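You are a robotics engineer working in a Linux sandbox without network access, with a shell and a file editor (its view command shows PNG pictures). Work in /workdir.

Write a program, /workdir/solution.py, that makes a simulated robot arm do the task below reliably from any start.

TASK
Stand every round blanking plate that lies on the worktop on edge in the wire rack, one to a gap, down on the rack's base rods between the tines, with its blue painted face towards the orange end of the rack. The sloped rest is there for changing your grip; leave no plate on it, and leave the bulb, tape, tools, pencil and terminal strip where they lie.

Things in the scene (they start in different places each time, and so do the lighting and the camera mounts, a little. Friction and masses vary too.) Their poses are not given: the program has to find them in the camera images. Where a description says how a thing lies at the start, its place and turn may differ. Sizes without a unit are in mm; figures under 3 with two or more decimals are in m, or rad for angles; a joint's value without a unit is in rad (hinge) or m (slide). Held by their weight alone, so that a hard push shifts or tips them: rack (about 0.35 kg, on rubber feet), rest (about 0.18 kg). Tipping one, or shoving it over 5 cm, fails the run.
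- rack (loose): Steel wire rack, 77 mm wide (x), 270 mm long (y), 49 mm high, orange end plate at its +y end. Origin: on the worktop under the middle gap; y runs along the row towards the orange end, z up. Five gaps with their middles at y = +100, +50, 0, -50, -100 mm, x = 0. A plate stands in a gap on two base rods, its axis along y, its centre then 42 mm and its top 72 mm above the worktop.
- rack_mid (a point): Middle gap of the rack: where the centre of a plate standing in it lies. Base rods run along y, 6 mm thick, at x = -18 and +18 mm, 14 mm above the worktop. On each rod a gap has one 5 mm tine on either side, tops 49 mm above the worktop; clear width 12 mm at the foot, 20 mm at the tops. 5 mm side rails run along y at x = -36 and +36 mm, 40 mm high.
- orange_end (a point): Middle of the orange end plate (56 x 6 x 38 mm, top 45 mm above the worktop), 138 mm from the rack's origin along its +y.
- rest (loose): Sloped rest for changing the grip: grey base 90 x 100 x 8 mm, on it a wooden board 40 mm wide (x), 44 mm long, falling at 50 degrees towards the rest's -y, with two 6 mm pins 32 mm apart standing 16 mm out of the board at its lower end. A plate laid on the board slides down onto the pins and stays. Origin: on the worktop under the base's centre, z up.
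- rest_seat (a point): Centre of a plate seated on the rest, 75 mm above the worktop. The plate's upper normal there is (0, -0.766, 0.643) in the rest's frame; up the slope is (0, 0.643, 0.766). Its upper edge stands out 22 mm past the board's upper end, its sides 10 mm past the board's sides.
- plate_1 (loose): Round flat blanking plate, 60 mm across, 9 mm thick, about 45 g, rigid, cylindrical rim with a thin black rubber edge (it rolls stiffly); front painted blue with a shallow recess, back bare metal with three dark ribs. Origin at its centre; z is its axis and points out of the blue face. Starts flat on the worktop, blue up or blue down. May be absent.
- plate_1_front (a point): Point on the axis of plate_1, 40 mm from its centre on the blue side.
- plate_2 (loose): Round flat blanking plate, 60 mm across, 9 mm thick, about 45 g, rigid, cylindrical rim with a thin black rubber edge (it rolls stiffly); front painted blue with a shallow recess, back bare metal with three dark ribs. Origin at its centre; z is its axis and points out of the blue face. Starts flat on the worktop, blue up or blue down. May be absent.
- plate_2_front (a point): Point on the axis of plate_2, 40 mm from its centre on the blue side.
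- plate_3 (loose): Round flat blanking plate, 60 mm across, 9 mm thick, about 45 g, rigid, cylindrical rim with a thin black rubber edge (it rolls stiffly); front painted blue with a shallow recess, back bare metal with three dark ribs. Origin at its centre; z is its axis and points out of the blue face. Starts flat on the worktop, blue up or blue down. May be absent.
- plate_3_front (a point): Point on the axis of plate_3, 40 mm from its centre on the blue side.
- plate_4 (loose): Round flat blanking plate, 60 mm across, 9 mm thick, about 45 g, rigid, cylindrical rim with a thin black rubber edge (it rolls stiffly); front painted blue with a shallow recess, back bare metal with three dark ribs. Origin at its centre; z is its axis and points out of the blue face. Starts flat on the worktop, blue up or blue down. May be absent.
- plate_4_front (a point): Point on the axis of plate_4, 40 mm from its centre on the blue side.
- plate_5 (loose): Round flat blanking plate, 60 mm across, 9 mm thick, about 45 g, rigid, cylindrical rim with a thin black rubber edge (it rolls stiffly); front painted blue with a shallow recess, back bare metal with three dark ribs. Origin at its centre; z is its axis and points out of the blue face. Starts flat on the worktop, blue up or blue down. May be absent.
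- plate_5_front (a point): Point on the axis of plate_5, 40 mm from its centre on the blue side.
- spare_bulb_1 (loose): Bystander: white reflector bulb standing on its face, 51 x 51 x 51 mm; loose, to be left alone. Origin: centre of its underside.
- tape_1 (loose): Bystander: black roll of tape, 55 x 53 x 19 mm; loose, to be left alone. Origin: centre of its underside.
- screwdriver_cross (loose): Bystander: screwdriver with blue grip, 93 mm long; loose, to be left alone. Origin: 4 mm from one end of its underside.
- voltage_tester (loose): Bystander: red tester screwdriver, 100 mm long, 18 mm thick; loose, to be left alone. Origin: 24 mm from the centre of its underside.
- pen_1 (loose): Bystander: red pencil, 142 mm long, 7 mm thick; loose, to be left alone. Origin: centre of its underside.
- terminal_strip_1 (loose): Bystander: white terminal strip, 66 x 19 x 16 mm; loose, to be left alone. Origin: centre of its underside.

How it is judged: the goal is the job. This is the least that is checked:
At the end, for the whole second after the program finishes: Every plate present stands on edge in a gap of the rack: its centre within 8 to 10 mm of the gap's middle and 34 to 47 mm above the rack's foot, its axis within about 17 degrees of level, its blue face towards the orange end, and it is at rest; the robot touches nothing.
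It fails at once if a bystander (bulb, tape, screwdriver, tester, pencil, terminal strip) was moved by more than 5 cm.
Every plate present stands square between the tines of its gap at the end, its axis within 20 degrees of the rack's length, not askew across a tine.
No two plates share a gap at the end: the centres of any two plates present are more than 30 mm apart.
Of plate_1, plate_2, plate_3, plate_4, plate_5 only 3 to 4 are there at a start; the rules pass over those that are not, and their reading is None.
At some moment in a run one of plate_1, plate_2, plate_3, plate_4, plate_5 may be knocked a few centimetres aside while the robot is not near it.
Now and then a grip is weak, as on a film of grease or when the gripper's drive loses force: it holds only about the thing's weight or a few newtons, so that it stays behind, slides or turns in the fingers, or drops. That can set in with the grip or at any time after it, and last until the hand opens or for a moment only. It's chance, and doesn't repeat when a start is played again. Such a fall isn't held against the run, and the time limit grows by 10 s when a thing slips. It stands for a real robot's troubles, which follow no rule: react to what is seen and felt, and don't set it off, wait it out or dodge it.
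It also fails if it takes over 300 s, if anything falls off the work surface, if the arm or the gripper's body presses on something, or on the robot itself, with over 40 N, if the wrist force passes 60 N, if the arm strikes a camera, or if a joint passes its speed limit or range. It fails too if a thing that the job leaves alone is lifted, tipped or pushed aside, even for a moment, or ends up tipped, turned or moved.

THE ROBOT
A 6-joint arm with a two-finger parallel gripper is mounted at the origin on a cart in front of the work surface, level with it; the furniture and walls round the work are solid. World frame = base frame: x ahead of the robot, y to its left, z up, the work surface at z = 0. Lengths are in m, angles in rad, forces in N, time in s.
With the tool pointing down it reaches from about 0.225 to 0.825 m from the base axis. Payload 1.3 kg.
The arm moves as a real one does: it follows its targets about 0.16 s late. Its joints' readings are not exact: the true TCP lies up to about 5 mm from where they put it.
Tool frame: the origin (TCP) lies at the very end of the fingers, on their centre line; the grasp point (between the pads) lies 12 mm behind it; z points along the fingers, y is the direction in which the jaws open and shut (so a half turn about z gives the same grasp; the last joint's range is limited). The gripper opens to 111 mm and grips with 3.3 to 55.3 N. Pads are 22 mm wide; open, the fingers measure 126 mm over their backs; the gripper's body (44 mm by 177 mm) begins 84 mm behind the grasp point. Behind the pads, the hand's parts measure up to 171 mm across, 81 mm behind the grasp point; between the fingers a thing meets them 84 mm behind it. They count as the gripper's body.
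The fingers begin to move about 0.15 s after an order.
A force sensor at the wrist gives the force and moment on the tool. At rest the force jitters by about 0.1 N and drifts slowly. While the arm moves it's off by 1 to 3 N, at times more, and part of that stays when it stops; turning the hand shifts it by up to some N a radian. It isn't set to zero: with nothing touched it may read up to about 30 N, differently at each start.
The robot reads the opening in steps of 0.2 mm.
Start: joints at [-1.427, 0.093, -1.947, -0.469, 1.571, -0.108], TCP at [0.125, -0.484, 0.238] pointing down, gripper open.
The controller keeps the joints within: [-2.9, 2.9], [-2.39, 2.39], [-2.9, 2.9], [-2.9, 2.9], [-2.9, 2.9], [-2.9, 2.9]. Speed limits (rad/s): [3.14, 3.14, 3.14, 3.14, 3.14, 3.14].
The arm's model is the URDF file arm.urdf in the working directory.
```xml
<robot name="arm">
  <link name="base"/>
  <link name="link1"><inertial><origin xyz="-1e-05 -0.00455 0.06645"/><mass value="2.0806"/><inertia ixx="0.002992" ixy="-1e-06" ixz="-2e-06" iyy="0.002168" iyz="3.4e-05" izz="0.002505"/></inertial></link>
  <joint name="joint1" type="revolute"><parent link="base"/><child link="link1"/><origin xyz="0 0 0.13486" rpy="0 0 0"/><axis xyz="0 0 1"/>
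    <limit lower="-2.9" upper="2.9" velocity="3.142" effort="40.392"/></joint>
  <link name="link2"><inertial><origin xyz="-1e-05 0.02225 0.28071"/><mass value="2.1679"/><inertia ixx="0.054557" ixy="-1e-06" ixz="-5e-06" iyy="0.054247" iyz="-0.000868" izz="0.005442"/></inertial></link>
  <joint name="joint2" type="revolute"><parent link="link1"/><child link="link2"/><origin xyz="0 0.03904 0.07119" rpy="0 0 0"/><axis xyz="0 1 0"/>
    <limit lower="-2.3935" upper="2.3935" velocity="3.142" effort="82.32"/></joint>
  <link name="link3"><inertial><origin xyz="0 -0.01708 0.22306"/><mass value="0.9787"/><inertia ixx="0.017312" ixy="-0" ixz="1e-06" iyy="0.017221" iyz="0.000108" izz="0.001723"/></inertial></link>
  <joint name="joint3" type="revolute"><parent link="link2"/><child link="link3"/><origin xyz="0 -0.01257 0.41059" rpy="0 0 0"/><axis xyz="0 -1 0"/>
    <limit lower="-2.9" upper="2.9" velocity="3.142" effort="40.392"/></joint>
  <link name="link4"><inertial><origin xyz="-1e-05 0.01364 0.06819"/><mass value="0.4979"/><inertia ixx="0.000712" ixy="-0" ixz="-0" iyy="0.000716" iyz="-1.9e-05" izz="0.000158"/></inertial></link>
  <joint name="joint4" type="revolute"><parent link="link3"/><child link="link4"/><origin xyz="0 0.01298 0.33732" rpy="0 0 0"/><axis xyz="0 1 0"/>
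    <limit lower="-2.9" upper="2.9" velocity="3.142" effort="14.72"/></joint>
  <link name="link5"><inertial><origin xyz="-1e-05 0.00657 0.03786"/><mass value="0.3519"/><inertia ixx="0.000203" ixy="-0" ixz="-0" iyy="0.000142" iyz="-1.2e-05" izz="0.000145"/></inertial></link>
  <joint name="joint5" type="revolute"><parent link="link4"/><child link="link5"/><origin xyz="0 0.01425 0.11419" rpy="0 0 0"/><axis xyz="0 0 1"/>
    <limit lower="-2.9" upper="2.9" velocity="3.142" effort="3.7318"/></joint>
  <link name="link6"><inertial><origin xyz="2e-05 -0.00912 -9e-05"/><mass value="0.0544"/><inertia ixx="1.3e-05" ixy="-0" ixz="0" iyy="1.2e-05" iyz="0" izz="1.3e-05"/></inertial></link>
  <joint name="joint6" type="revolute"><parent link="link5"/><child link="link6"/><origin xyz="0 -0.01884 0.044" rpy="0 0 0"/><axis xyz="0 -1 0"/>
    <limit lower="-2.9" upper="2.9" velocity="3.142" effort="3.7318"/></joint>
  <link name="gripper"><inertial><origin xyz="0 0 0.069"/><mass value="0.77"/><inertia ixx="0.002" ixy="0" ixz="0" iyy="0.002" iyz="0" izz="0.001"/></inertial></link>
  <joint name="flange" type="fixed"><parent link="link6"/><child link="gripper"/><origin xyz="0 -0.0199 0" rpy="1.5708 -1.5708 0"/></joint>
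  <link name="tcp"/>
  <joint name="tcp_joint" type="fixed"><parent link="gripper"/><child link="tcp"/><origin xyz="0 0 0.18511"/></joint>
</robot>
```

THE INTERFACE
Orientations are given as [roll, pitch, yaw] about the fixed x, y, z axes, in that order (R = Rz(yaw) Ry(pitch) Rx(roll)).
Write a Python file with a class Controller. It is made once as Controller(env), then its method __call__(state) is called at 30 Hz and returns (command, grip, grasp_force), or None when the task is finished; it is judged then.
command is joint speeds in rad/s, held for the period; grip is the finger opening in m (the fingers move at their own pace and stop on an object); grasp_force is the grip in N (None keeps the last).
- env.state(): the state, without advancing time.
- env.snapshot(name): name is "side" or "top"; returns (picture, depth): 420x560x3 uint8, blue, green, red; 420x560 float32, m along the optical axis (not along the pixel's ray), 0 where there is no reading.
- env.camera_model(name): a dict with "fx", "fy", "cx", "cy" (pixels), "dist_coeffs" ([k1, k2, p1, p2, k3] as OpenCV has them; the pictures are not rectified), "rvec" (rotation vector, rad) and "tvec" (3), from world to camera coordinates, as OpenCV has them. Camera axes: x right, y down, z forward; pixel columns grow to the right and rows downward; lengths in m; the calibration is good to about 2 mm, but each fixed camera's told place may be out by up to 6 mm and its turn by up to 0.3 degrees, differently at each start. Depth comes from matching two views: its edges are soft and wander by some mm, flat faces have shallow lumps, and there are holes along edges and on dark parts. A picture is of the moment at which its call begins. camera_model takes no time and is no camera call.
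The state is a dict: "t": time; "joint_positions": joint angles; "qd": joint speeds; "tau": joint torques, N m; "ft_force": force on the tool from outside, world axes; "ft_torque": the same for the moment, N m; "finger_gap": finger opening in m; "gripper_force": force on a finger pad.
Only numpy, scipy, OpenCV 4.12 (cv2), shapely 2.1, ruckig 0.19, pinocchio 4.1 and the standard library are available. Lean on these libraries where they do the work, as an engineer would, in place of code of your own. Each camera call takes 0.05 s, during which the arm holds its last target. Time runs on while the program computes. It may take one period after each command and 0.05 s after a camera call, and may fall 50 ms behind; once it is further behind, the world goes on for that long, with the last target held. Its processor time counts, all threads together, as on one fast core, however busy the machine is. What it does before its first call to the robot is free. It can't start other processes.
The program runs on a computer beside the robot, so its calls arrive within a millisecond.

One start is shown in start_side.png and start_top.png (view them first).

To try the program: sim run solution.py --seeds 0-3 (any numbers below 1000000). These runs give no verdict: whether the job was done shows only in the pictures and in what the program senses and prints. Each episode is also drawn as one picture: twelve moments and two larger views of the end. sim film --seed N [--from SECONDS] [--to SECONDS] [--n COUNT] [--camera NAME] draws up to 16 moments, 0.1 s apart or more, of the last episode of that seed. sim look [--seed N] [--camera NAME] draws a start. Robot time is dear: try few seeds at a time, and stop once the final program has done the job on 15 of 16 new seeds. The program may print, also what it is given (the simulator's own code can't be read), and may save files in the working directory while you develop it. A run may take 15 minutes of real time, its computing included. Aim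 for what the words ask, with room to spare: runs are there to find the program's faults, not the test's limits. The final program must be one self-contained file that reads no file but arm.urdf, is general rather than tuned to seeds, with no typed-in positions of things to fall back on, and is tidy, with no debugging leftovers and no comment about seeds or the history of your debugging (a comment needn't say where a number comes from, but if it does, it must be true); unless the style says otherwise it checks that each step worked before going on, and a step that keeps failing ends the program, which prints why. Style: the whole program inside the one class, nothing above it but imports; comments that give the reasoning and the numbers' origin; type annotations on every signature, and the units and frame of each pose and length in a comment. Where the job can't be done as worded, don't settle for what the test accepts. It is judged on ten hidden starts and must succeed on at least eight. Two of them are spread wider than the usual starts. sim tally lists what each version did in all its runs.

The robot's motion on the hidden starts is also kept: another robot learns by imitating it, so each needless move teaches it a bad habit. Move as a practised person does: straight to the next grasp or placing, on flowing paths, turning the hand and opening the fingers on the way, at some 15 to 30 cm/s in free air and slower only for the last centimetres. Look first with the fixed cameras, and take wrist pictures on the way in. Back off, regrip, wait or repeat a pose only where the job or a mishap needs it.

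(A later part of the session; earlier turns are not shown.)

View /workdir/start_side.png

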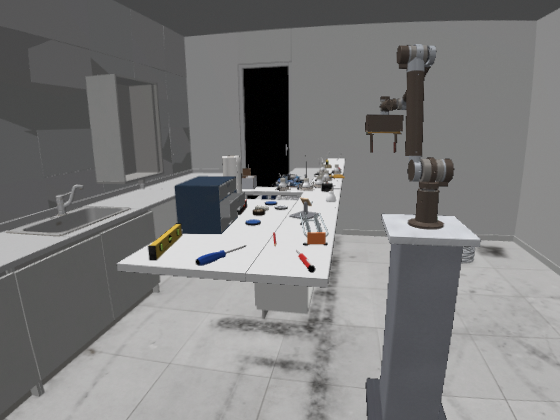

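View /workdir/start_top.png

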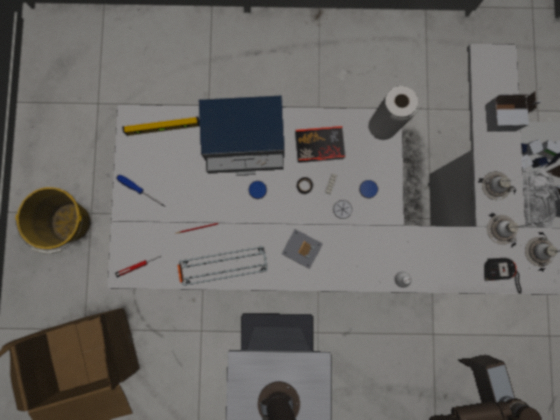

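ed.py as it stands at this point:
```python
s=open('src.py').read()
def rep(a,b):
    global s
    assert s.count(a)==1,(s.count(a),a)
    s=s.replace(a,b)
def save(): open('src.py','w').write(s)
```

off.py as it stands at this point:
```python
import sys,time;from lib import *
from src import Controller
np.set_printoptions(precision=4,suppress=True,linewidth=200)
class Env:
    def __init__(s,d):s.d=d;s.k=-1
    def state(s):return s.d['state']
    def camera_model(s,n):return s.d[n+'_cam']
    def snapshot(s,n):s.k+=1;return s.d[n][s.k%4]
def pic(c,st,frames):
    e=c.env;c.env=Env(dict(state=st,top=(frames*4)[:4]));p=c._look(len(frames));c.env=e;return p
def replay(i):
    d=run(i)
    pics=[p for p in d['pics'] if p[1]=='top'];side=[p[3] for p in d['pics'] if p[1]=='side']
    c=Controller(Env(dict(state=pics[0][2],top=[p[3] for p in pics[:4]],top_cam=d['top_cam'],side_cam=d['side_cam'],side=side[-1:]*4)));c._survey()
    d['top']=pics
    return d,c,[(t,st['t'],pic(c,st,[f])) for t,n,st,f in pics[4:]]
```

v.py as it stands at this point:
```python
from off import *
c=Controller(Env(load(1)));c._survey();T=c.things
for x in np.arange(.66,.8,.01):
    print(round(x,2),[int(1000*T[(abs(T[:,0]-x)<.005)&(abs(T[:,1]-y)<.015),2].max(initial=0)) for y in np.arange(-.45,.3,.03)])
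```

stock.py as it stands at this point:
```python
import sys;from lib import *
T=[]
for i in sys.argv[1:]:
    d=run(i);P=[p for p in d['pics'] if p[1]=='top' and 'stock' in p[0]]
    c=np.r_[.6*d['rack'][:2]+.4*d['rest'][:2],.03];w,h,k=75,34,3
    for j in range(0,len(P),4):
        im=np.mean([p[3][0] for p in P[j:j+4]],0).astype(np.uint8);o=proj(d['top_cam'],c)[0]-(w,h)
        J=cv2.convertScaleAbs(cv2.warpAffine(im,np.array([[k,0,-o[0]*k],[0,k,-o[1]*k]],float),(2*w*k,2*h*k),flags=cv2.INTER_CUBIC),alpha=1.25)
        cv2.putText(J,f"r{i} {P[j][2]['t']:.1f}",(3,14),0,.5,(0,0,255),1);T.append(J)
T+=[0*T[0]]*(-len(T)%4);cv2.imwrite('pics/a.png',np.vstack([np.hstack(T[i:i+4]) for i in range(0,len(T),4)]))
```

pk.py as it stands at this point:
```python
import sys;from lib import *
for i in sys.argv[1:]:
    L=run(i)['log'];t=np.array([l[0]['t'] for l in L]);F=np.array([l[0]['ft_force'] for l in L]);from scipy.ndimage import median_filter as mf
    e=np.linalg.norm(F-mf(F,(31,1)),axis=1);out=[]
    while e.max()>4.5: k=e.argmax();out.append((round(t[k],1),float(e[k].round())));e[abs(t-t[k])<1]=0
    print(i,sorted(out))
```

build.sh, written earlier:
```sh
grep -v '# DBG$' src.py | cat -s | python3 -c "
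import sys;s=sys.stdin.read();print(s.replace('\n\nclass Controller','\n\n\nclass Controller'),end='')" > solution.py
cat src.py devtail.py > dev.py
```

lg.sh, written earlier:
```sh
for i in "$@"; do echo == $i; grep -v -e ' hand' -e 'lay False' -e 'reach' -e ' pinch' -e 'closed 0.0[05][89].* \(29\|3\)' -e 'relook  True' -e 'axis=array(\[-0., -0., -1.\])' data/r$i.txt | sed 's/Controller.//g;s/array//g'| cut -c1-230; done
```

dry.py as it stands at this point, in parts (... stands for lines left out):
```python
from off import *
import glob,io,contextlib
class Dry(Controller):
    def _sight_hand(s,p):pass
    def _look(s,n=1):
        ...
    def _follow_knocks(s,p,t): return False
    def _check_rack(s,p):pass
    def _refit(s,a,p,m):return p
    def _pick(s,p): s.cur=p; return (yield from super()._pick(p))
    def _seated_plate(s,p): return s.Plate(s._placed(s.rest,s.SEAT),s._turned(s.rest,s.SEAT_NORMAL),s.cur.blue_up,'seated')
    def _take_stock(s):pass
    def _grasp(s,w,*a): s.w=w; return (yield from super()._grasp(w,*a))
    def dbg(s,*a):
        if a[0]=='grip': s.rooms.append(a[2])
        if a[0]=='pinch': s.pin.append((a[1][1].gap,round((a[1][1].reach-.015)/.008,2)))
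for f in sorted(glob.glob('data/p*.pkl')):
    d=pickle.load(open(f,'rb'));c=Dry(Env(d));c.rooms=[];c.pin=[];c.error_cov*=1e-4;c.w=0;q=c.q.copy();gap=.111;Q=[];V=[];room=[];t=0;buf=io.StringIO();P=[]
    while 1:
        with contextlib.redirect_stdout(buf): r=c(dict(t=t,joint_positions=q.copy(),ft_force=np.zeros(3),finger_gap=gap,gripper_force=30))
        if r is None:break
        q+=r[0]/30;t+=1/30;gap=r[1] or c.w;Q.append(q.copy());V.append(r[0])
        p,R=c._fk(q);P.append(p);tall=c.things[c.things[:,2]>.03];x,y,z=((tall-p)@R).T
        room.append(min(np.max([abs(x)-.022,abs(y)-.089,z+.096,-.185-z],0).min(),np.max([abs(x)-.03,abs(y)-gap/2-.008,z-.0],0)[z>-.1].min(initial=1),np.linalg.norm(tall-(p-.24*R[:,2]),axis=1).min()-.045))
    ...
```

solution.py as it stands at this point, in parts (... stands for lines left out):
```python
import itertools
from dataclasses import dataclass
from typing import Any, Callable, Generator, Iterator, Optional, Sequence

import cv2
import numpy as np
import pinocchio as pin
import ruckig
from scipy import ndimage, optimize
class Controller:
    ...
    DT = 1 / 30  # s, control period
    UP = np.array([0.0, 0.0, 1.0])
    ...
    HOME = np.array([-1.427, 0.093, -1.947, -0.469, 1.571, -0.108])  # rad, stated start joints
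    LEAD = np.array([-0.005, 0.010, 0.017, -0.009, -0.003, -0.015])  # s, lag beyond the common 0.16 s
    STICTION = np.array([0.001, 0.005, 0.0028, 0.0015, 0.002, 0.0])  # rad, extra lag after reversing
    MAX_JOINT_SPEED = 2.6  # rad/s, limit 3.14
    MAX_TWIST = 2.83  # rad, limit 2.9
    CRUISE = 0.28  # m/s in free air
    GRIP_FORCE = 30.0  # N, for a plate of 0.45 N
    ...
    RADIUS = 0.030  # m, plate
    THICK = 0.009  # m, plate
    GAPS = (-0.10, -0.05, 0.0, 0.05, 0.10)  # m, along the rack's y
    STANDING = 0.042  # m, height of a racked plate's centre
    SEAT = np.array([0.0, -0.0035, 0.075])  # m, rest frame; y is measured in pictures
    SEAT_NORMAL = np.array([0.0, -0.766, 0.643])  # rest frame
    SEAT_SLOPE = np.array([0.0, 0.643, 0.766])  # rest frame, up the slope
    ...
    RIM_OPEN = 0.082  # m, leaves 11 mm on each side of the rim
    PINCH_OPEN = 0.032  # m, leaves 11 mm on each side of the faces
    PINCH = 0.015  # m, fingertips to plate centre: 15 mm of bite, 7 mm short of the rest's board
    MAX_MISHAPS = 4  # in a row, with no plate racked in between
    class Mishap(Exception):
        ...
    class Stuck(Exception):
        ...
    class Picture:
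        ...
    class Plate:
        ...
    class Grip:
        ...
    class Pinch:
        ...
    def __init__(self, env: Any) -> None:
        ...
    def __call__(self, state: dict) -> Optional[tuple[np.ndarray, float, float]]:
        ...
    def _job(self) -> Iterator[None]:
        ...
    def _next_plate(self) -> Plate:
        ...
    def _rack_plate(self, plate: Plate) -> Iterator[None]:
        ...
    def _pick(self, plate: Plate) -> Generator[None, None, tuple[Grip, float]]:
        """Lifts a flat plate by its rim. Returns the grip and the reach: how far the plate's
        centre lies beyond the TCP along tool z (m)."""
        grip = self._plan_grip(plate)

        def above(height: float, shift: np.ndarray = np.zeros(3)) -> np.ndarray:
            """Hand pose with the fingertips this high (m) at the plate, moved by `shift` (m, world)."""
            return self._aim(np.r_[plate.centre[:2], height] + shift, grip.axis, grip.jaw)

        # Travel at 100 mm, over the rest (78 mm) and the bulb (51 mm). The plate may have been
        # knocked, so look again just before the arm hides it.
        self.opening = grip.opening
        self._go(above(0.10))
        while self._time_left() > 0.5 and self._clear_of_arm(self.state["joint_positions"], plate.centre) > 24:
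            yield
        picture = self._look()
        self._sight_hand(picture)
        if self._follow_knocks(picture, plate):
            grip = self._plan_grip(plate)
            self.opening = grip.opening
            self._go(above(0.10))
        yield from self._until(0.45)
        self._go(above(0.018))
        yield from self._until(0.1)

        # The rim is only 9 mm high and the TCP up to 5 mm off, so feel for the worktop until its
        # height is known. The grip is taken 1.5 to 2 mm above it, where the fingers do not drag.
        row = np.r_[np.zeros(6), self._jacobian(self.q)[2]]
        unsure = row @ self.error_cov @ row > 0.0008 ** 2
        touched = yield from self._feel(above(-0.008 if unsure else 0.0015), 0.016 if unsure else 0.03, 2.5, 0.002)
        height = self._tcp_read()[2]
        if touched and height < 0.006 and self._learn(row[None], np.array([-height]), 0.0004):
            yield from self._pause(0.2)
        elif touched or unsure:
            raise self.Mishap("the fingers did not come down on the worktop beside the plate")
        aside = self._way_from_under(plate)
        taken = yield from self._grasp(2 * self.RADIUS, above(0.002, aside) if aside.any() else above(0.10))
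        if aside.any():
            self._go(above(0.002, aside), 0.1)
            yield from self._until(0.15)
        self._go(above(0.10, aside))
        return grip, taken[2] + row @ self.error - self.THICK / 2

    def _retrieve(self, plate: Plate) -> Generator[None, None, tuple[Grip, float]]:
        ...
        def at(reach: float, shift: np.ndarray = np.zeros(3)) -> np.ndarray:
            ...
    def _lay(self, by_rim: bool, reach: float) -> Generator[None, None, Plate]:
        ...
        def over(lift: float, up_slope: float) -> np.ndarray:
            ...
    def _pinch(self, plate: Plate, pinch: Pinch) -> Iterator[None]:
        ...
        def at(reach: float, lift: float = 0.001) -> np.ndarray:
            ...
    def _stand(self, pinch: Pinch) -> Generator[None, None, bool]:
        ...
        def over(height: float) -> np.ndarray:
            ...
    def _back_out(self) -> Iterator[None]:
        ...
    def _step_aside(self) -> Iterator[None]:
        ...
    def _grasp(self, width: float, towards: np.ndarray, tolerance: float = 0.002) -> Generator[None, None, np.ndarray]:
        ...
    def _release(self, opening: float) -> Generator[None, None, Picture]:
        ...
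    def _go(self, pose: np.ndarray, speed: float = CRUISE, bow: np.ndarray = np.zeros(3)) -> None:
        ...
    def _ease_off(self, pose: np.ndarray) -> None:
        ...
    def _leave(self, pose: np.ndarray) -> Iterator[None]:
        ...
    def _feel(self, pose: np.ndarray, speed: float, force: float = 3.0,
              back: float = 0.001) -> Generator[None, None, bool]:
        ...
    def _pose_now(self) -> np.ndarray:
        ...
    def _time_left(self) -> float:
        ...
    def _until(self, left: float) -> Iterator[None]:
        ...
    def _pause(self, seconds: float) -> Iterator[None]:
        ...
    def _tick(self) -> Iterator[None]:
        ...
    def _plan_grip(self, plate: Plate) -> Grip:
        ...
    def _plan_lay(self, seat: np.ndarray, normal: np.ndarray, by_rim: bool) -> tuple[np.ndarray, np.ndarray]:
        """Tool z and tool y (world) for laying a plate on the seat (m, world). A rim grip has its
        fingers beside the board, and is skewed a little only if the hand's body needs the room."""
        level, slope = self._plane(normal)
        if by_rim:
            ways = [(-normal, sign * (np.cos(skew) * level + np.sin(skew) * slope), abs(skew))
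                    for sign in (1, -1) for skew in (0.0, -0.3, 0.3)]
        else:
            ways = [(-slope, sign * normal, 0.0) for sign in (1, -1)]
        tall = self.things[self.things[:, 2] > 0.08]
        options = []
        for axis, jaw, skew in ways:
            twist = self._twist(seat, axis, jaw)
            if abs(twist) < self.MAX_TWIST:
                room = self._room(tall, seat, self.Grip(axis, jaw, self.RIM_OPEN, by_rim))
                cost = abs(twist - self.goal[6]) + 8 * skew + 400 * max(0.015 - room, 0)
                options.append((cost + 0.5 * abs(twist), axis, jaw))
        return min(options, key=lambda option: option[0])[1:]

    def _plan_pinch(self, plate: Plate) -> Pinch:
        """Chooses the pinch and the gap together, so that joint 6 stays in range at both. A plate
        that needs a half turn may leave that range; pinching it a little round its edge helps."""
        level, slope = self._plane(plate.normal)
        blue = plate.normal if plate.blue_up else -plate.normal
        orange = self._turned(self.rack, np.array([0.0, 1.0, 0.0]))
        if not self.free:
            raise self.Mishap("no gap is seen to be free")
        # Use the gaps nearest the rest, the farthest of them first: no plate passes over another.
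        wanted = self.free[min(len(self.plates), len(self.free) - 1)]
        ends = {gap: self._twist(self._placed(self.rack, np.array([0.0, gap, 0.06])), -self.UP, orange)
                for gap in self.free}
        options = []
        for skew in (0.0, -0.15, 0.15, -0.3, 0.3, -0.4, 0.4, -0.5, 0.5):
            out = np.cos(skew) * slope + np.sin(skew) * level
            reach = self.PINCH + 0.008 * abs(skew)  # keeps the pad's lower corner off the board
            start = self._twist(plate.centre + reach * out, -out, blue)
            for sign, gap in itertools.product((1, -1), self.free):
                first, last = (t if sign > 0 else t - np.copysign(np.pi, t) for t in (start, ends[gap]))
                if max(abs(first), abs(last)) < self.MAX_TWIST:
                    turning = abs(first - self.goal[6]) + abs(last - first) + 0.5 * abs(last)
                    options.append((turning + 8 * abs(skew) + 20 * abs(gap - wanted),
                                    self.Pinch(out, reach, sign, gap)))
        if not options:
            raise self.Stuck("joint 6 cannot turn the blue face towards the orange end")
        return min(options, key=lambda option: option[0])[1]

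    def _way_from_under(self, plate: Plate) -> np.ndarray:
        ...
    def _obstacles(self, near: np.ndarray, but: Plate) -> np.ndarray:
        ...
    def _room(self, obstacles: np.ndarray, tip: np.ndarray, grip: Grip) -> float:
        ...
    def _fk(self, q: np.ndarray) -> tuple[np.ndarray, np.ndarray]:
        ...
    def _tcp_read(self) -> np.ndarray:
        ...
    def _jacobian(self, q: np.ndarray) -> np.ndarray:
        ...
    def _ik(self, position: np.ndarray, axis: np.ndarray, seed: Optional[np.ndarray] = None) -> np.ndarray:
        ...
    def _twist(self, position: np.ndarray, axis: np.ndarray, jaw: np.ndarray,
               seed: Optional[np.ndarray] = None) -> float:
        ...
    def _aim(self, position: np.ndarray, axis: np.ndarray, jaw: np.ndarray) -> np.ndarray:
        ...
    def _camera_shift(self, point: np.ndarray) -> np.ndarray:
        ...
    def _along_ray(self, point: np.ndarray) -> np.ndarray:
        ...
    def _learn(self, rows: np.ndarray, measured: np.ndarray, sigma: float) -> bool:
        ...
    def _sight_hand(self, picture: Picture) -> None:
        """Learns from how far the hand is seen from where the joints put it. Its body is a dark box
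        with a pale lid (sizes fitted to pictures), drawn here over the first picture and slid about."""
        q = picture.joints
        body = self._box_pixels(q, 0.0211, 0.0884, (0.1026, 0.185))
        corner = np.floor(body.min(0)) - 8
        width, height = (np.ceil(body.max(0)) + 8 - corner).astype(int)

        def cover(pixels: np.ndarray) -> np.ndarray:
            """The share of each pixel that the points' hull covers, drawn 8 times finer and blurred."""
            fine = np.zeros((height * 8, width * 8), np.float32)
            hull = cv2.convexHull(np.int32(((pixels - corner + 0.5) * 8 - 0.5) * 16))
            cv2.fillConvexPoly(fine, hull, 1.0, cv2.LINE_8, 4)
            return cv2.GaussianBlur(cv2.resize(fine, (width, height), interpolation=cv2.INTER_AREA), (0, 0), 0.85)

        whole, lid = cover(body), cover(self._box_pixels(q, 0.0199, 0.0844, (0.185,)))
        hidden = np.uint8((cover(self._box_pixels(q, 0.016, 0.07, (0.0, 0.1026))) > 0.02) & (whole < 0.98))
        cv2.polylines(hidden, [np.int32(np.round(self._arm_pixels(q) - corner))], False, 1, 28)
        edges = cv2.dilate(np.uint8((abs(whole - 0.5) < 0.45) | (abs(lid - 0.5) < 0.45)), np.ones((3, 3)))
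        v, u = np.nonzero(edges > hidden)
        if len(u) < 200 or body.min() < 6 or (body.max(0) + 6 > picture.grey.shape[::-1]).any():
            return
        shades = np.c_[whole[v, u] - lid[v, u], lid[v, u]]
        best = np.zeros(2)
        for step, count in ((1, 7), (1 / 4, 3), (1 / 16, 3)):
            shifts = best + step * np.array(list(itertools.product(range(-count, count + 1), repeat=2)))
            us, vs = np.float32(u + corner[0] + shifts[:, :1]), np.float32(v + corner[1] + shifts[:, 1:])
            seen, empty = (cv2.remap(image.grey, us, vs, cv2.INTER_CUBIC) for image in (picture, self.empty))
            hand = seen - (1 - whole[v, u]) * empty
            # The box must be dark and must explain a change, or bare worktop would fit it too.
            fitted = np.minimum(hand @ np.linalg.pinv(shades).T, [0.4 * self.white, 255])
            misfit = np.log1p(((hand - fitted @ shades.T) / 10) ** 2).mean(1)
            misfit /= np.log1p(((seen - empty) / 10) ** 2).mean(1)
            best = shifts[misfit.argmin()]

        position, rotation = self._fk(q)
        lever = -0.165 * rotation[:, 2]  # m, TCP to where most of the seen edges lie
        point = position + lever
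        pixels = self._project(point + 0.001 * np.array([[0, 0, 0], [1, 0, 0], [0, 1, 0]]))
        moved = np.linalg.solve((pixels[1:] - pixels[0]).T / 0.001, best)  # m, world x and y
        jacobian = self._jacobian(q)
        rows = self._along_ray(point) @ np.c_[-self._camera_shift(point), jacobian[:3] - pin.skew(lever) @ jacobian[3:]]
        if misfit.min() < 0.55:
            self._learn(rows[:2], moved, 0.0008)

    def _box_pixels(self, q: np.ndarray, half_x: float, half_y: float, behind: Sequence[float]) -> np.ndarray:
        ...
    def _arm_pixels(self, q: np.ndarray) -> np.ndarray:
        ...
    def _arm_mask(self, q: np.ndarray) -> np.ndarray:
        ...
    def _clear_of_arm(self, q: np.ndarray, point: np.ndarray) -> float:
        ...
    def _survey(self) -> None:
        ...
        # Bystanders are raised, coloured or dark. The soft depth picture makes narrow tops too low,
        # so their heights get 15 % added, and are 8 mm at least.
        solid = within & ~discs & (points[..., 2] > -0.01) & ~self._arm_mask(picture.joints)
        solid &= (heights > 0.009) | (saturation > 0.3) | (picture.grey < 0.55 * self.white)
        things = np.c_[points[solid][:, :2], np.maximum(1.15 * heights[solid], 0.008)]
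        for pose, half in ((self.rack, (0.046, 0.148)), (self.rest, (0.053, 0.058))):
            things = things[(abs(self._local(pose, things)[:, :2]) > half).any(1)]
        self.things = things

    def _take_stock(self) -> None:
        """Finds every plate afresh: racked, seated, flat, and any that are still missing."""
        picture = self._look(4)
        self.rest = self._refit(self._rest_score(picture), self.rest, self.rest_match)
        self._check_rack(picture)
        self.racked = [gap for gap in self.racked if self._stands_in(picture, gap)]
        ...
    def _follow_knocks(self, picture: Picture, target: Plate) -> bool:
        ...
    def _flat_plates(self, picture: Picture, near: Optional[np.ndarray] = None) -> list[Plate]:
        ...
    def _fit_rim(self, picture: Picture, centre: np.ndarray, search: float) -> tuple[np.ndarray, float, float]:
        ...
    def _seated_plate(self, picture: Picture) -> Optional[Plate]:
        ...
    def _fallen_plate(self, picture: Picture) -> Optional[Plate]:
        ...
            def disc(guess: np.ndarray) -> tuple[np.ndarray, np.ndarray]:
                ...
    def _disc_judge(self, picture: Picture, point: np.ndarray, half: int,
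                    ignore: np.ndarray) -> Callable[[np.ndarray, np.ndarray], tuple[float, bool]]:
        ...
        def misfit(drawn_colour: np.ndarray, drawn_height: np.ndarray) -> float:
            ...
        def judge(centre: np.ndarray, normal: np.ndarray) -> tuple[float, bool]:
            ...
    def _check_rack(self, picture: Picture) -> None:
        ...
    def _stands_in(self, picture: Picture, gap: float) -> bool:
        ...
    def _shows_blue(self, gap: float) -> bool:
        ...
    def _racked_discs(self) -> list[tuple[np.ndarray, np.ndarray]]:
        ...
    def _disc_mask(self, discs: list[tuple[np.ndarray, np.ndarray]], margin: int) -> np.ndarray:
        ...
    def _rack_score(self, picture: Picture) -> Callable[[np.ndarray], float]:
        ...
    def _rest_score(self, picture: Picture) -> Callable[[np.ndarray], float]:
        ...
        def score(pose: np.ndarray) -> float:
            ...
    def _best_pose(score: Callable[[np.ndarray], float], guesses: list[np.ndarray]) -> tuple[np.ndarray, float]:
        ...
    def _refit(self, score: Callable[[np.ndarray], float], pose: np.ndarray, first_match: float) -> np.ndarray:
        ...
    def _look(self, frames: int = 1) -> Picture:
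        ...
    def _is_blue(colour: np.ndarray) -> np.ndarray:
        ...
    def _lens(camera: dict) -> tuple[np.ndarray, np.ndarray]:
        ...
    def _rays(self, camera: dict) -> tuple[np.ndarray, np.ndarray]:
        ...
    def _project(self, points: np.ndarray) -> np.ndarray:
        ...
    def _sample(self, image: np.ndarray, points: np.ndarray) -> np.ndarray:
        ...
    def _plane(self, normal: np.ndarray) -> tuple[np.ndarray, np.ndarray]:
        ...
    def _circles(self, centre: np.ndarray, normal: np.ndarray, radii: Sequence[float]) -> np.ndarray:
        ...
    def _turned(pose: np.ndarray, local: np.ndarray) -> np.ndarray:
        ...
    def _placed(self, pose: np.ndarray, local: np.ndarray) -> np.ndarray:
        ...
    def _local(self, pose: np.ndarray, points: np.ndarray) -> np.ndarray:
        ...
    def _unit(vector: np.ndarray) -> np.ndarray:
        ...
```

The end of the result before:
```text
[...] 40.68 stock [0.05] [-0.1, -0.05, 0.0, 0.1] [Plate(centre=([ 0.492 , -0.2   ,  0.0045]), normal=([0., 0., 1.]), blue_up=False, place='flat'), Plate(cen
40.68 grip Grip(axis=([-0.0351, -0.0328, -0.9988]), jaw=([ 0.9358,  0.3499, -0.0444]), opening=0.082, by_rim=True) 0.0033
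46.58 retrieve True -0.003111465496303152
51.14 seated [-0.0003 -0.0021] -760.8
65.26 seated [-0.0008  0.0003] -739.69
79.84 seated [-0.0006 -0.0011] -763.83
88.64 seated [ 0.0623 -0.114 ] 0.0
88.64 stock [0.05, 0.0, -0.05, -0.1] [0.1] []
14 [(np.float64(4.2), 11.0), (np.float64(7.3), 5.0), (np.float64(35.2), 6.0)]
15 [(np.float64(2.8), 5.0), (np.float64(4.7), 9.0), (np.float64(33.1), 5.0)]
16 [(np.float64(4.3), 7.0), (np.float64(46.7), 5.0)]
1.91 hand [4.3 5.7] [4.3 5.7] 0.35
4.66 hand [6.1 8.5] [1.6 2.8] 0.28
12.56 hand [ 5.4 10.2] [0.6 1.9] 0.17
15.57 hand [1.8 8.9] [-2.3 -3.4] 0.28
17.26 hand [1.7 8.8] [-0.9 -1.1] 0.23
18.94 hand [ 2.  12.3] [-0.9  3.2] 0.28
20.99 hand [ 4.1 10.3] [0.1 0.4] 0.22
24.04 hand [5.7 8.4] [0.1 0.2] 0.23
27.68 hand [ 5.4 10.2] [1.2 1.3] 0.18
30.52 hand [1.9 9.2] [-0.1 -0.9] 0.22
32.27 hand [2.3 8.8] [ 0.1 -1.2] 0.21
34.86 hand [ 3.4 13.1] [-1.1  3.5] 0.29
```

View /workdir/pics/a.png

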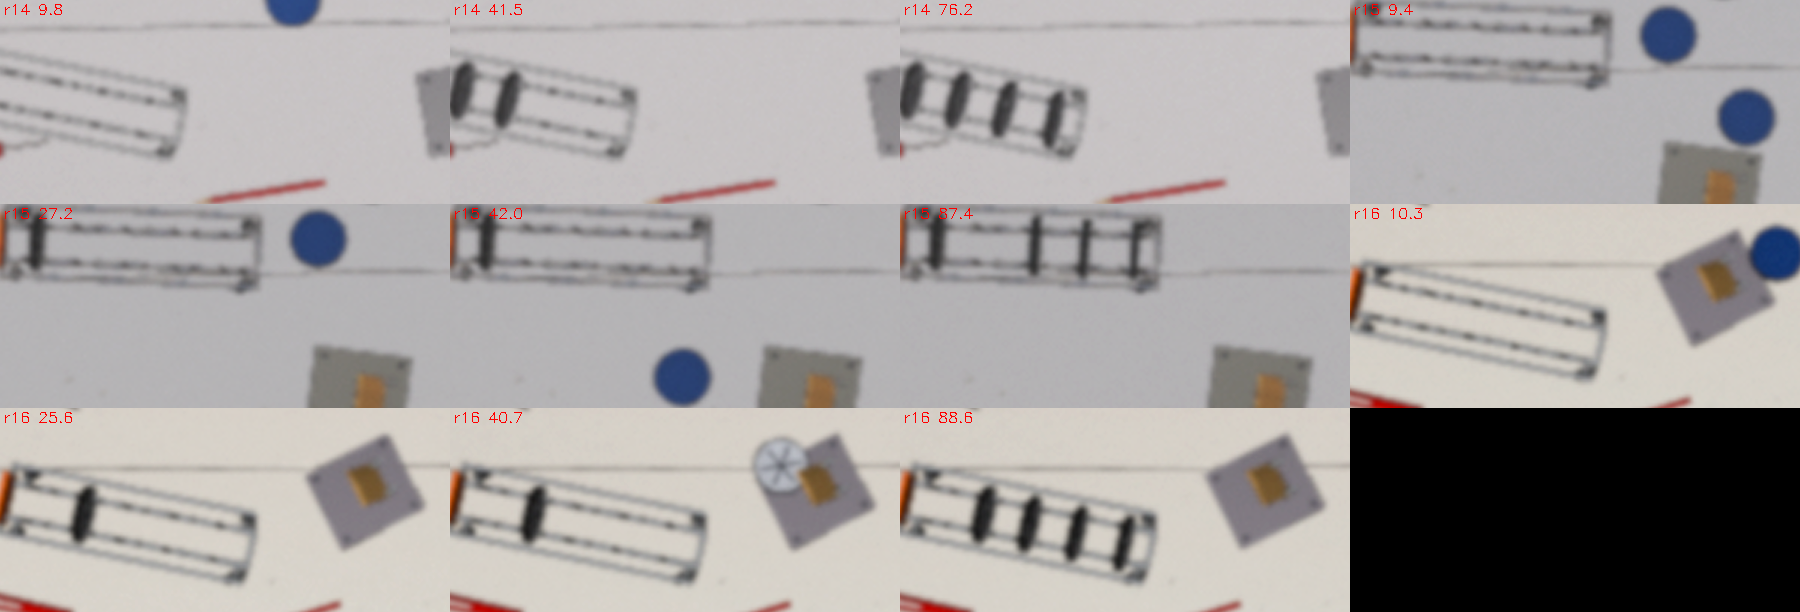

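```bash
cd /workdir; python3 - <<'E'
import ed
from ed import *
rep('''            self._learn(rows[:2], moved, 0.0008)
''','''            # Picture and readings can be some 10 ms apart, so a moving hand counts for less.
            speed = np.linalg.norm(jacobian[:3] @ self.state["qd"][:5])
            self._learn(rows[:2], moved, np.hypot(0.0008, 0.012 * speed))
''')
rep('''0.0008 ** 2
''','''0.0008 ** 2
        if unsure:
            self._sight_hand(self._look())
''')
rep('''        tall = self.things[self.things[:, 2] > 0.08]
''','')
rep("self._room(tall, seat,","self._room(self.tall_things, seat,")
rep("        self.things = things\n","        self.things, self.tall_things = things, things[things[:, 2] > 0.08]\n")
rep('''            for sign, gap in itertools.product((1, -1), self.free):
''','''            room = min(self._room(self.tall_things, plate.centre + distance * out + 0.012 * plate.normal,
                                  self.Grip(-out, blue, self.PINCH_OPEN, False)) for distance in (reach, 0.06))
            for sign, gap in itertools.product((1, -1), self.free):
''')
rep('''                    options.append((turning + 8 * abs(skew) + 20 * abs(gap - wanted),
                                    self.Pinch(out, reach, sign, gap)))''','''                    cost = turning + 8 * abs(skew) + 20 * abs(gap - wanted) + 400 * max(0.01 - room, 0)
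                    options.append((cost, self.Pinch(out, reach, sign, gap)))''')
save()
s=open('dry.py').read()
s=s.replace("    def _take_stock","""    def _survey(s):
        super()._survey();s.rest=s.R0;s.things[:,2]/=1.1
    def _take_stock""").replace("for f in sorted(glob.glob('data/p*.pkl')):","import itertools\nfor R0 in itertools.product((.38,.58,.63),(-.15,0,.14),(-1.1,-.6,.6,1.1)):\n    f='data/p4.pkl'").replace("c.rooms=[];","c.rooms=[];c.R0=np.array(R0);")
open('dry2.py','w').write(s)
E
python3 dry2.py | cut -c1-125
```

```text
[ 0.38 -0.15 -1.1 ] 6.6 4 63 qmax [2.78 2.08 2.44 2.71] q5min 1.13 v 2.0 tcp 0.29 room 0.016 0.014 [(0.05, 0.0), (0.0, 0.0), 
[ 0.38 -0.15 -0.6 ] 6.6 4 63 qmax [2.62 1.34 2.38 2.61] q5min 0.95 v 1.87 tcp 0.29 room 0.012 0.0126 [(0.05, 0.0), (0.0, 0.0)
      t 34.5 tcp [ 0.638 -0.035  0.001] axis [-0.  0. -1.] body 0.012 [ 0.715 -0.003  0.085] near [ 0.713 -0.003  0.035]
[ 0.38 -0.15  0.6 ] 6.6 4 63 qmax [2.81 2.61 1.84 2.19] q5min 1.09 v 2.6 tcp 0.3 room 0.017 0.0115 [(0.05, 0.0), (0.0, 0.0), 
[ 0.38 -0.15  1.1 ] 6.6 4 63 qmax [2.91 3.02 1.64 1.62] q5min 1.32 v 2.6 tcp 0.3 room 0.027 0.014 [(0.05, 0.0), (0.0, 0.0), (
[ 0.38  0.   -1.1 ] 6.6 4 62 qmax [3.03 3.49 2.34 2.71] q5min 1.29 v 2.6 tcp 0.31 room 0.04 0.014 [(0.05, 0.0), (0.0, 0.0), (
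[ 0.38  0.   -0.6 ] 6.6 4 62 qmax [2.77 1.68 2.44 2.48] q5min 1.08 v 2.0 tcp 0.29 room 0.012 0.0126 [(0.05, 0.0), (0.0, 0.0),
      t 34.3 tcp [ 0.638 -0.035  0.001] axis [-0.  0. -1.] body 0.012 [ 0.715 -0.003  0.085] near [ 0.713 -0.003  0.035]
[0.38 0.   0.6 ] 6.6 4 61 qmax [2.75 2.08 2.   2.77] q5min 0.91 v 2.08 tcp 0.32 room 0.012 0.0126 [(0.05, 0.0), (0.0, 0.0), (
      t 33.8 tcp [ 0.638 -0.035  0.001] axis [-0.  0. -1.] body 0.012 [ 0.715 -0.003  0.085] near [ 0.713 -0.003  0.035]
[0.38 0.   1.1 ] 6.6 4 61 qmax [2.93 2.97 1.74 2.02] q5min 1.18 v 2.6 tcp 0.41 room 0.017 0.014 [(0.05, 0.0), (0.0, 0.0), (-0
[ 0.38  0.14 -1.1 ] 6.6 4 62 qmax [2.91 3.57 2.01 1.71] q5min 1.45 v 2.6 tcp 0.31 room 0.041 0.014 [(0.05, 0.0), (0.0, 0.0), 
[ 0.38  0.14 -0.6 ] 6.6 4 62 qmax [2.9  2.73 2.39 2.71] q5min 1.22 v 2.6 tcp 0.31 room 0.018 0.014 [(0.05, 0.0), (0.0, 0.0), 
[0.38 0.14 0.6 ] 6.6 4 62 qmax [2.62 1.35 2.19 2.56] q5min 0.87 v 2.0 tcp 0.29 room 0.012 0.0126 [(0.05, 0.0), (0.0, 0.0), (-
      t 34.4 tcp [ 0.638 -0.035  0.001] axis [-0.  0. -1.] body 0.012 [ 0.715 -0.003  0.085] near [ 0.713 -0.003  0.035]
[0.38 0.14 1.1 ] 6.6 4 61 qmax [2.74 2.28 1.94 2.83] q5min 0.98 v 2.46 tcp 0.3 room 0.012 0.0126 [(0.05, 0.0), (0.0, 0.0), (-
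      t 33.5 tcp [ 0.638 -0.035  0.001] axis [-0.  0. -1.] body 0.012 [ 0.715 -0.003  0.085] near [ 0.713 -0.003  0.035]
[ 0.58 -0.15 -1.1 ] 6.6 4 63 qmax [2.62 1.98 2.33 2.27] q5min 1.17 v 2.26 tcp 0.29 room 0.028 0.0126 [(0.05, 0.0), (0.0, 0.0)
[ 0.58 -0.15 -0.6 ] 6.6 4 62 qmax [2.62 1.34 2.44 2.71] q5min 0.96 v 1.85 tcp 0.29 room 0.012 0.0102 [(0.05, 0.0), (0.0, 0.0)
      t 34.1 tcp [ 0.638 -0.035  0.001] axis [-0.  0. -1.] body 0.012 [ 0.715 -0.003  0.085] near [ 0.713 -0.003  0.035]
[ 0.58 -0.15  0.6 ] 6.6 4 62 qmax [2.62 1.86 1.94 2.28] q5min 1.07 v 2.51 tcp 0.29 room 0.017 0.0115 [(0.05, 0.0), (0.0, 0.0)
[ 0.58 -0.15  1.1 ] 6.6 4 62 qmax [2.62 2.16 1.66 1.71] q5min 1.34 v 2.6 tcp 0.29 room 0.017 0.0132 [(0.05, 0.0), (0.0, 0.0),
[ 0.58  0.   -1.1 ] 6.6 4 60 qmax [2.62 2.32 2.17 1.87] q5min 0.89 v 2.6 tcp 0.3 room 0.009 0.0041 [(0.05, 0.5), (0.0, 0.5), 
      t 33.7 tcp [ 0.639 -0.035  0.002] axis [ 0. -0. -1.] body 0.009 [0.705 0.042 0.089] near [ 0.713 -0.003  0.035]
[ 0.58  0.   -0.6 ] 6.6 4 61 qmax [2.62 1.59 2.43 2.71] q5min 1.06 v 2.0 tcp 0.3 room 0.004 0.0041 [(0.05, 0.0), (0.0, 0.0), 
      t 33.9 tcp [ 0.638 -0.035  0.001] axis [-0.  0. -1.] body 0.004 [0.71  0.024 0.093] near [ 0.713 -0.003  0.035]
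[0.58 0.   0.6 ] 6.6 4 61 qmax [2.62 1.62 2.08 2.68] q5min 0.95 v 2.0 tcp 0.29 room 0.004 0.0041 [(0.05, 0.0), (0.0, 0.0), (-
      t 33.3 tcp [ 0.638 -0.035  0.001] axis [-0.  0. -1.] body 0.004 [0.71  0.024 0.093] near [ 0.713 -0.003  0.035]
[0.58 0.   1.1 ] 6.6 4 61 qmax [2.62 2.1  1.79 2.55] q5min 1.23 v 2.6 tcp 0.29 room 0.004 0.0042 [(0.05, 0.0), (0.0, 0.0), (-
      t 34.0 tcp [ 0.639 -0.035  0.002] axis [ 0. -0. -1.] body 0.004 [0.707 0.033 0.094] near [ 0.713 -0.003  0.035]
[ 0.58  0.14 -1.1 ] 6.6 4 61 qmax [2.62 2.46 1.96 1.71] q5min 1.17 v 2.6 tcp 0.3 room 0.007 0.014 [(0.05, 0.3), (0.0, 0.3), (
      t 24.6 tcp [0.602 0.166 0.118] axis [-0.33 -0.5  -0.8 ] body 0.007 [0.731 0.226 0.166] near [0.694 0.163 0.094]
[ 0.58  0.14 -0.6 ] 6.6 4 61 qmax [2.62 1.97 2.34 2.12] q5min 1.16 v 2.24 tcp 0.3 room 0.019 0.014 [(0.05, 0.0), (0.0, 0.0), 
[0.58 0.14 0.6 ] 6.6 4 61 qmax [2.62 1.34 2.21 2.8 ] q5min 0.88 v 2.0 tcp 0.29 room 0.011 0.0126 [(0.05, 0.0), (0.0, 0.0), (-
      t 37.9 tcp [0.592 0.126 0.092] axis [-0.43  0.63 -0.65] body 0.011 [0.737 0.101 0.178] near [0.693 0.129 0.074]
[0.58 0.14 1.1 ] 6.6 4 61 qmax [2.62 1.88 1.93 2.82] q5min 1.08 v 2.53 tcp 0.3 room 0.003 0.0126 [(0.05, 0.0), (0.0, 0.0), (-
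      t 22.8 tcp [0.589 0.136 0.08 ] axis [-0.68  0.35 -0.64] body 0.003 [0.732 0.169 0.179] near [0.692 0.132 0.063]
[ 0.63 -0.15 -1.1 ] 6.6 4 63 qmax [2.62 1.91 2.3  2.1 ] q5min 1.17 v 2.33 tcp 0.29 room 0.005 0.014 [(0.05, 0.0), (0.0, 0.0),
      t 11.1 tcp [ 0.614 -0.044  0.136] axis [-0.5  -0.25 -0.83] body 0.005 [0.75  0.009 0.179] near [0.711 0.003 0.093]
[ 0.63 -0.15 -0.6 ] 6.6 4 62 qmax [2.62 1.34 2.44 2.71] q5min 0.89 v 1.87 tcp 0.29 room -0.003 0.014 [(0.05, 0.3), (0.0, 0.15
      t 10.9 tcp [ 0.629 -0.071  0.134] axis [-0.54 -0.3  -0.78] body -0.003 [0.747 0.009 0.177] near [ 0.711 -0.     0.09 ]
[ 0.63 -0.15  0.6 ] 6.6 4 63 qmax [2.62 1.74 1.96 2.69] q5min 1.07 v 2.5 tcp 0.3 room 0.012 0.0126 [(0.05, 0.0), (0.0, 0.0), 
      t 34.9 tcp [ 0.638 -0.035  0.001] axis [-0.  0. -1.] body 0.012 [ 0.715 -0.003  0.085] near [ 0.713 -0.003  0.035]
[ 0.63 -0.15  1.1 ] 6.6 4 63 qmax [2.62 2.63 1.67 1.73] q5min 1.34 v 2.6 tcp 1.06 room 0.013 0.0128 [(0.05, 0.0), (0.0, 0.0),
      t 7.0 tcp [ 0.655 -0.162  0.096] axis [-0.67  0.34 -0.66] body 0.053 [ 0.828 -0.304  0.208] near [ 0.712 -0.003  0.084]
[ 0.63  0.   -1.1 ] 6.6 4 62 qmax [2.62 2.19 2.14 1.93] q5min 1.29 v 2.6 tcp 0.31 room -0.022 -0.0045 [(0.05, 0.0), (0.0, 0.0
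      t 8.5 tcp [0.657 0.012 0.114] axis [-0.56 -0.29 -0.77] body -0.022 [0.778 0.073 0.18 ] near [0.707 0.021 0.093]
[ 0.63  0.   -0.6 ] 6.6 4 61 qmax [2.62 1.52 2.42 2.55] q5min 0.8 v 2.0 tcp 0.3 room 0.007 -0.0045 [(0.05, 0.4), (0.0, 0.4), 
      t 9.6 tcp [0.628 0.009 0.088] axis [-0.01 -0.71 -0.71] body 0.007 [0.696 0.123 0.098] near [0.706 0.021 0.086]
[0.63 0.   0.6 ] 6.6 4 61 qmax [2.62 1.53 2.09 2.66] q5min 0.95 v 2.02 tcp 0.29 room 0.004 -0.0045 [(0.05, 0.0), (0.0, 0.0), 
      t 33.4 tcp [ 0.638 -0.035  0.001] axis [-0.  0. -1.] body 0.004 [0.707 0.024 0.093] near [ 0.713 -0.003  0.035]
[0.63 0.   1.1 ] 6.6 4 61 qmax [2.62 1.97 1.8  1.98] q5min 1.24 v 2.6 tcp 0.3 room -0.022 -0.0045 [(0.05, 0.0), (0.0, 0.0), (
      t 22.0 tcp [ 0.632 -0.001  0.082] axis [-0.68  0.35 -0.64] body -0.022 [0.75  0.004 0.168] near [0.707 0.015 0.081]
[ 0.63  0.14 -1.1 ] 6.6 4 61 qmax [2.62 2.31 1.96 1.69] q5min 0.99 v 2.6 tcp 0.31 room 0.002 0.014 [(0.05, 0.5), (0.0, 0.5), 
      t 26.2 tcp [0.634 0.153 0.092] axis [-0.28 -0.68 -0.67] body 0.002 [0.74  0.241 0.115] near [0.694 0.155 0.083]
[ 0.63  0.14 -0.6 ] 6.6 4 62 qmax [2.62 1.85 2.33 2.13] q5min 1.15 v 2.22 tcp 0.29 room -0.003 0.014 [(0.05, 0.0), (0.0, 0.0)
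      t 24.8 tcp [0.652 0.16  0.123] axis [-0.29 -0.44 -0.85] body -0.003 [0.737 0.227 0.177] near [0.694 0.163 0.094]
[0.63 0.14 0.6 ] 6.6 4 61 qmax [2.62 1.34 2.21 2.55] q5min 0.89 v 2.0 tcp 0.29 room -0.022 0.0126 [(0.05, 0.0), (0.0, 0.0), (
      t 51.1 tcp [0.633 0.134 0.085] axis [-0.43  0.63 -0.64] body -0.022 [0.743 0.069 0.181] near [0.693 0.129 0.074]
[0.63 0.14 1.1 ] 6.6 4 61 qmax [2.62 1.78 1.93 2.23] q5min 1.09 v 2.59 tcp 0.29 room -0.025 0.014 [(0.05, 0.0), (0.0, 0.0), (
      t 37.1 tcp [0.653 0.129 0.095] axis [-0.68  0.35 -0.65] body -0.022 [0.745 0.084 0.182] near [0.696 0.127 0.093]
```

```bash
cd /workdir; python3 - <<'E'
import ed
from ed import *
rep('''            start = self._twist(plate.centre + reach * out, -out, blue)
''','''            q = self._ik(plate.centre + reach * out, -out)
            start = self._twist(plate.centre + reach * out, -out, blue, q)
            folded = np.maximum(abs(q[2:4]) - (2.6, 2.0), 0).sum()  # rad, elbow and wrist near the arm itself
''')
rep('''                    cost = turning + 8 * abs(skew) + 20 * abs(gap - wanted) + 400 * max(0.01 - room, 0)
''','''                    cost = turning + 8 * abs(skew) + 20 * abs(gap - wanted) + 15 * folded + 400 * max(0.01 - room, 0)
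''')
save()
E
python3 dry.py | grep '^\[0.42 0.12'; cat > v.py <<'E'
from off import *
import glob,os
for k,f in enumerate(sorted([f for f in glob.glob('data/p*.pkl') if len(f)>12],key=os.path.getmtime)):
    c=Controller(Env(pickle.load(open(f,'rb'))));c._survey();print(100+k,c.rest.round(2),c.rack.round(2))
E
python3 v.py
```

```text
[0.42 0.12 0.59] 7.0 3 46 qmax [2.69 2.3  2.17 2.81] q5min 0.87 v 2.45 tcp 0.3 room 0.029 0.014 [(0.0, 0.3), (-0.05, 0.3), (-0.1, 0.0)] done
100 [0.59 0.05 0.42] [0.57 0.33 0.18]
101 [ 0.54 -0.05  0.53] [ 0.51  0.26 -0.23]
102 [ 0.47 -0.08 -0.  ] [0.48 0.2  0.05]
103 [0.56 0.08 0.43] [ 0.42  0.24 -0.1 ]
104 [ 0.51  0.02 -0.09] [ 0.57  0.23 -0.18]
105 [0.62 0.03 0.06] [ 0.52  0.29 -0.02]
106 [ 0.41 -0.11 -0.31] [ 0.58  0.2  -0.  ]
107 [0.57 0.07 0.56] [0.46 0.26 0.11]
108 [ 0.56 -0.11 -0.23] [ 0.51  0.21 -0.07]
109 [0.56 0.13 0.72] [ 0.46  0.18 -0.  ]
110 [ 0.49 -0.12 -0.34] [ 0.45  0.16 -0.09]
111 [0.42 0.01 0.03] [0.61 0.24 0.08]
112 [ 0.57  0.12 -0.1 ] [ 0.48  0.18 -0.24]
113 [ 0.48 -0.05 -0.71] [0.57 0.15 0.05]
114 [0.42 0.12 0.59] [0.61 0.15 0.1 ]
115 [ 0.43 -0.07 -0.05] [0.47 0.3  0.16]
116 [ 0.45 -0.1   0.18] [0.51 0.37 0.22]
117 [ 0.57 -0.12 -0.59] [ 0.5   0.34 -0.07]
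118 [ 0.54 -0.03  0.05] [ 0.48  0.33 -0.14]
119 [ 0.59 -0.13 -0.84] [ 0.47  0.14 -0.18]
120 [ 0.48 -0.05 -0.26] [0.46 0.27 0.07]
121 [ 0.47 -0.06 -0.73] [ 0.57  0.2  -0.15]
122 [ 0.41 -0.07 -0.45] [0.44 0.15 0.04]
123 [ 0.54  0.13 -0.11] [ 0.45  0.34 -0.15]
```

```bash
cd /workdir; echo '{}' > drops.txt; sh build.sh; sim run dev.py --seeds 109,114,119,102; sh lg.sh 17 18 19 20 | grep -v -e 'touch False' -e 'stand False' -e plates | cut -c1-110; python3 stock.py 17 18 19 20; python3 pk.py 17 18 19 20
```

View /workdir/pics/a.png

```text
seed 109: ran (64.0 s, 0.4 s of it while the program computed)
  peaks (forces smoothed over 0.04 s; joint_speed as a share of its limit): {'wrist_N': 12.37, 'joint_speed': 0.66}
  printed:
    done: 4 plates stand in the rack
    log 19 [-0.0007  0.0046 -0.0013  0.0032  0.0001 -0.0027  0.0026 -0.      0.0035 -0.0013  0.0006]
seed 114: ran (51.84 s, 0.51 s of it while the program computed)
  peaks (forces smoothed over 0.04 s; joint_speed as a share of its limit): {'wrist_N': 5.2, 'joint_speed': 0.76}
  printed:
    42.6 s: the grip feels weak; gripping again
    done: 3 plates stand in the rack
    log 17 [ 0.0039  0.0031 -0.0016  0.0024 -0.0021 -0.0026  0.0028 -0.0012  0.0025 -0.0003  0.0005]
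seed 119: ran (48.96 s, 0.78 s of it while the program computed)
  peaks (forces smoothed over 0.04 s; joint_speed as a share of its limit): {'wrist_N': 5.16, 'joint_speed': 0.66}
  printed:
    done: 3 plates stand in the rack
    log 18 [-0.0008 -0.0046 -0.0011 -0.0024  0.0002 -0.0007  0.0023 -0.001   0.0022 -0.0011  0.0002]
seed 102: ran (67.83 s, 0.57 s of it while the program computed)
  peaks (forces smoothed over 0.04 s; joint_speed as a share of its limit): {'wrist_N': 12.97, 'joint_speed': 0.66}
  printed:
    20.4 s: the grip feels weak; gripping again
    27.9 s: the grip feels weak; gripping again
    done: 4 plates stand in the rack
    log 20 [-0.0031 -0.0023 -0.0027 -0.0018  0.0025 -0.0018  0.0034 -0.0006  0.0032 -0.0011  0.0006]
seed 102 drawn, picture: /workdir/pics/film_54_102.png
seed 109 drawn, picture: /workdir/pics/film_54_109.png
seed 114 drawn, picture: /workdir/pics/film_54_114.png
seed 119 drawn, picture: /workdir/pics/film_54_119.png
4 run
== 17
0.00 rest [0.4154 0.1173 0.5901] 7.036733627319336 rack [0.6075 0.1524 0.1021] 40.710243225097656
4.14 touch True True -0.0015 -0.0012
8.57 refit [0.     0.     0.0006] 1.02 1
9.11 seated [0.0006 0.001 ] -1457.29
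16.61 refit [-0.0008 -0.0001 -0.0083] 0.77 1
24.49 refit [ 0.0001 -0.0001  0.0005] 1.05 1
25.02 seated [0.0005 0.0004] -1494.51
32.56 refit [-0.0002  0.0012  0.0191] 0.93 1
38.88 refit [ 0.0001 -0.0002  0.0012] 1.07 1
39.41 seated [-0.0009 -0.002 ] -942.26
42.58 WEAK
47.49 refit [ 0.0002 -0.0012 -0.0196] 1.02 1
50.06 refit [ 0.     -0.      0.0014] 1.0 1
50.06 refit [-0.0002  0.     -0.002 ] 1.08 1
50.06 seated [ 0.0623 -0.114 ] 0.0
50.06 stock [0.0, -0.05, -0.1] [0.05, 0.1] []
== 18
0.00 rest [ 0.5865 -0.1256 -0.8401] 7.356882095336914 rack [ 0.4717  0.1409 -0.184 ] 40.332115173339844
5.36 touch True True -0.0015 -0.0013
8.86 refit [-0.     -0.0001  0.0001] 1.04 1
9.39 seated [0.0009 0.0024] -1306.92
16.48 stand True 0.003
16.73 refit [-0.0001 -0.0001  0.0026] 1.02 1
23.34 refit [-0.     -0.      0.0008] 1.07 1
23.88 seated [ 0.0014 -0.0009] -844.01
30.88 refit [-0.0005  0.0001 -0.008 ] 1.0 1
37.59 refit [-0.     -0.0002 -0.0007] 1.11 1
38.12 seated [ 0.0023 -0.    ] -913.68
45.02 refit [0.0001 0.     0.0013] 1.01 1
46.99 refit [ 0.      0.0001 -0.0004] 0.99 1
46.99 refit [0.0001 0.0006 0.0006] 1.07 1
46.99 seated [ 0.0268 -0.1442] 0.0
46.99 stock [0.0, -0.05, -0.1] [0.05, 0.1] []
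== 19
0.00 rest [ 0.4906 -0.1172 -0.337 ] 7.043567657470703 rack [ 0.4528  0.161  -0.0851] 40.262481689453125
4.33 touch True True -0.0013 -0.0008
7.83 refit [0.0002 0.     0.0002] 1.05 1
8.37 seated [0.0009 0.0006] -1393.41
16.07 refit [ 0.     -0.     -0.0013] 1.02 1
22.82 refit [-0.0001 -0.0001 -0.0002] 1.06 1
23.35 seated [0.0006 0.0007] -1292.1
31.02 refit [-0.0003  0.0001  0.0069] 1.04 1
38.23 refit [-0.0001 -0.0004  0.0003] 1.08 1
38.77 seated [ 0.0009 -0.0003] -943.5
45.63 refit [-0.0001 -0.0001 -0.0103] 1.03 1
53.08 refit [-0.     -0.0002  0.0004] 1.12 1
53.62 seated [ 0.0007 -0.0007] -799.95
60.35 refit [-0.0001 -0.0002  0.0047] 1.0 1
62.28 refit [-0.      0.      0.0002] 0.98 1
62.28 refit [0.     0.     0.0006] 1.08 1
62.28 seated [ 0.0536 -0.108 ] 0.0
62.28 stock [0.05, 0.0, -0.05, -0.1] [0.1] []
== 20
0.00 rest [0.559  0.0831 0.4347] 8.252715110778809 rack [ 0.4175  0.236  -0.1007] 48.430320739746094
4.83 touch True True -0.0014 -0.0011
8.37 refit [-0.0001 -0.0002 -0.001 ] 1.04 1
8.90 seated [ 0.001  -0.0023] -1134.92
16.27 refit [ 0.0001 -0.0001  0.0029] 1.01 1
20.37 WEAK
24.17 refit [ 0.0001 -0.0001  0.0004] 1.04 1
24.70 seated [ 0.0016 -0.0005] -1165.41
27.90 WEAK
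33.25 refit [ 0.     -0.      0.0006] 1.01 1
35.38 relook KNOCK True 22.0
40.87 refit [-0.     -0.0001  0.0007] 1.06 1
41.40 seated [-0.0002 -0.0013] -1126.46
48.90 refit [-0.      0.0001 -0.0006] 1.01 1
56.92 refit [-0.     -0.0001 -0.0001] 1.07 1
57.45 seated [-0.0003 -0.0016] -814.98
64.18 refit [-0.0001  0.     -0.002 ] 1.01 1
66.05 refit [ 0.0001 -0.0001  0.0013] 1.0 1
66.05 refit [-0.      0.     -0.0005] 1.03 1
66.05 seated [ 0.0268 -0.1442] 0.0
66.05 stock [0.05, 0.0, -0.05, -0.1] [0.1] []
17 [(np.float64(4.2), 12.0)]
18 [(np.float64(5.4), 6.0), (np.float64(16.6), 6.0)]
19 [(np.float64(4.4), 15.0)]
20 [(np.float64(4.9), 14.0)]
```

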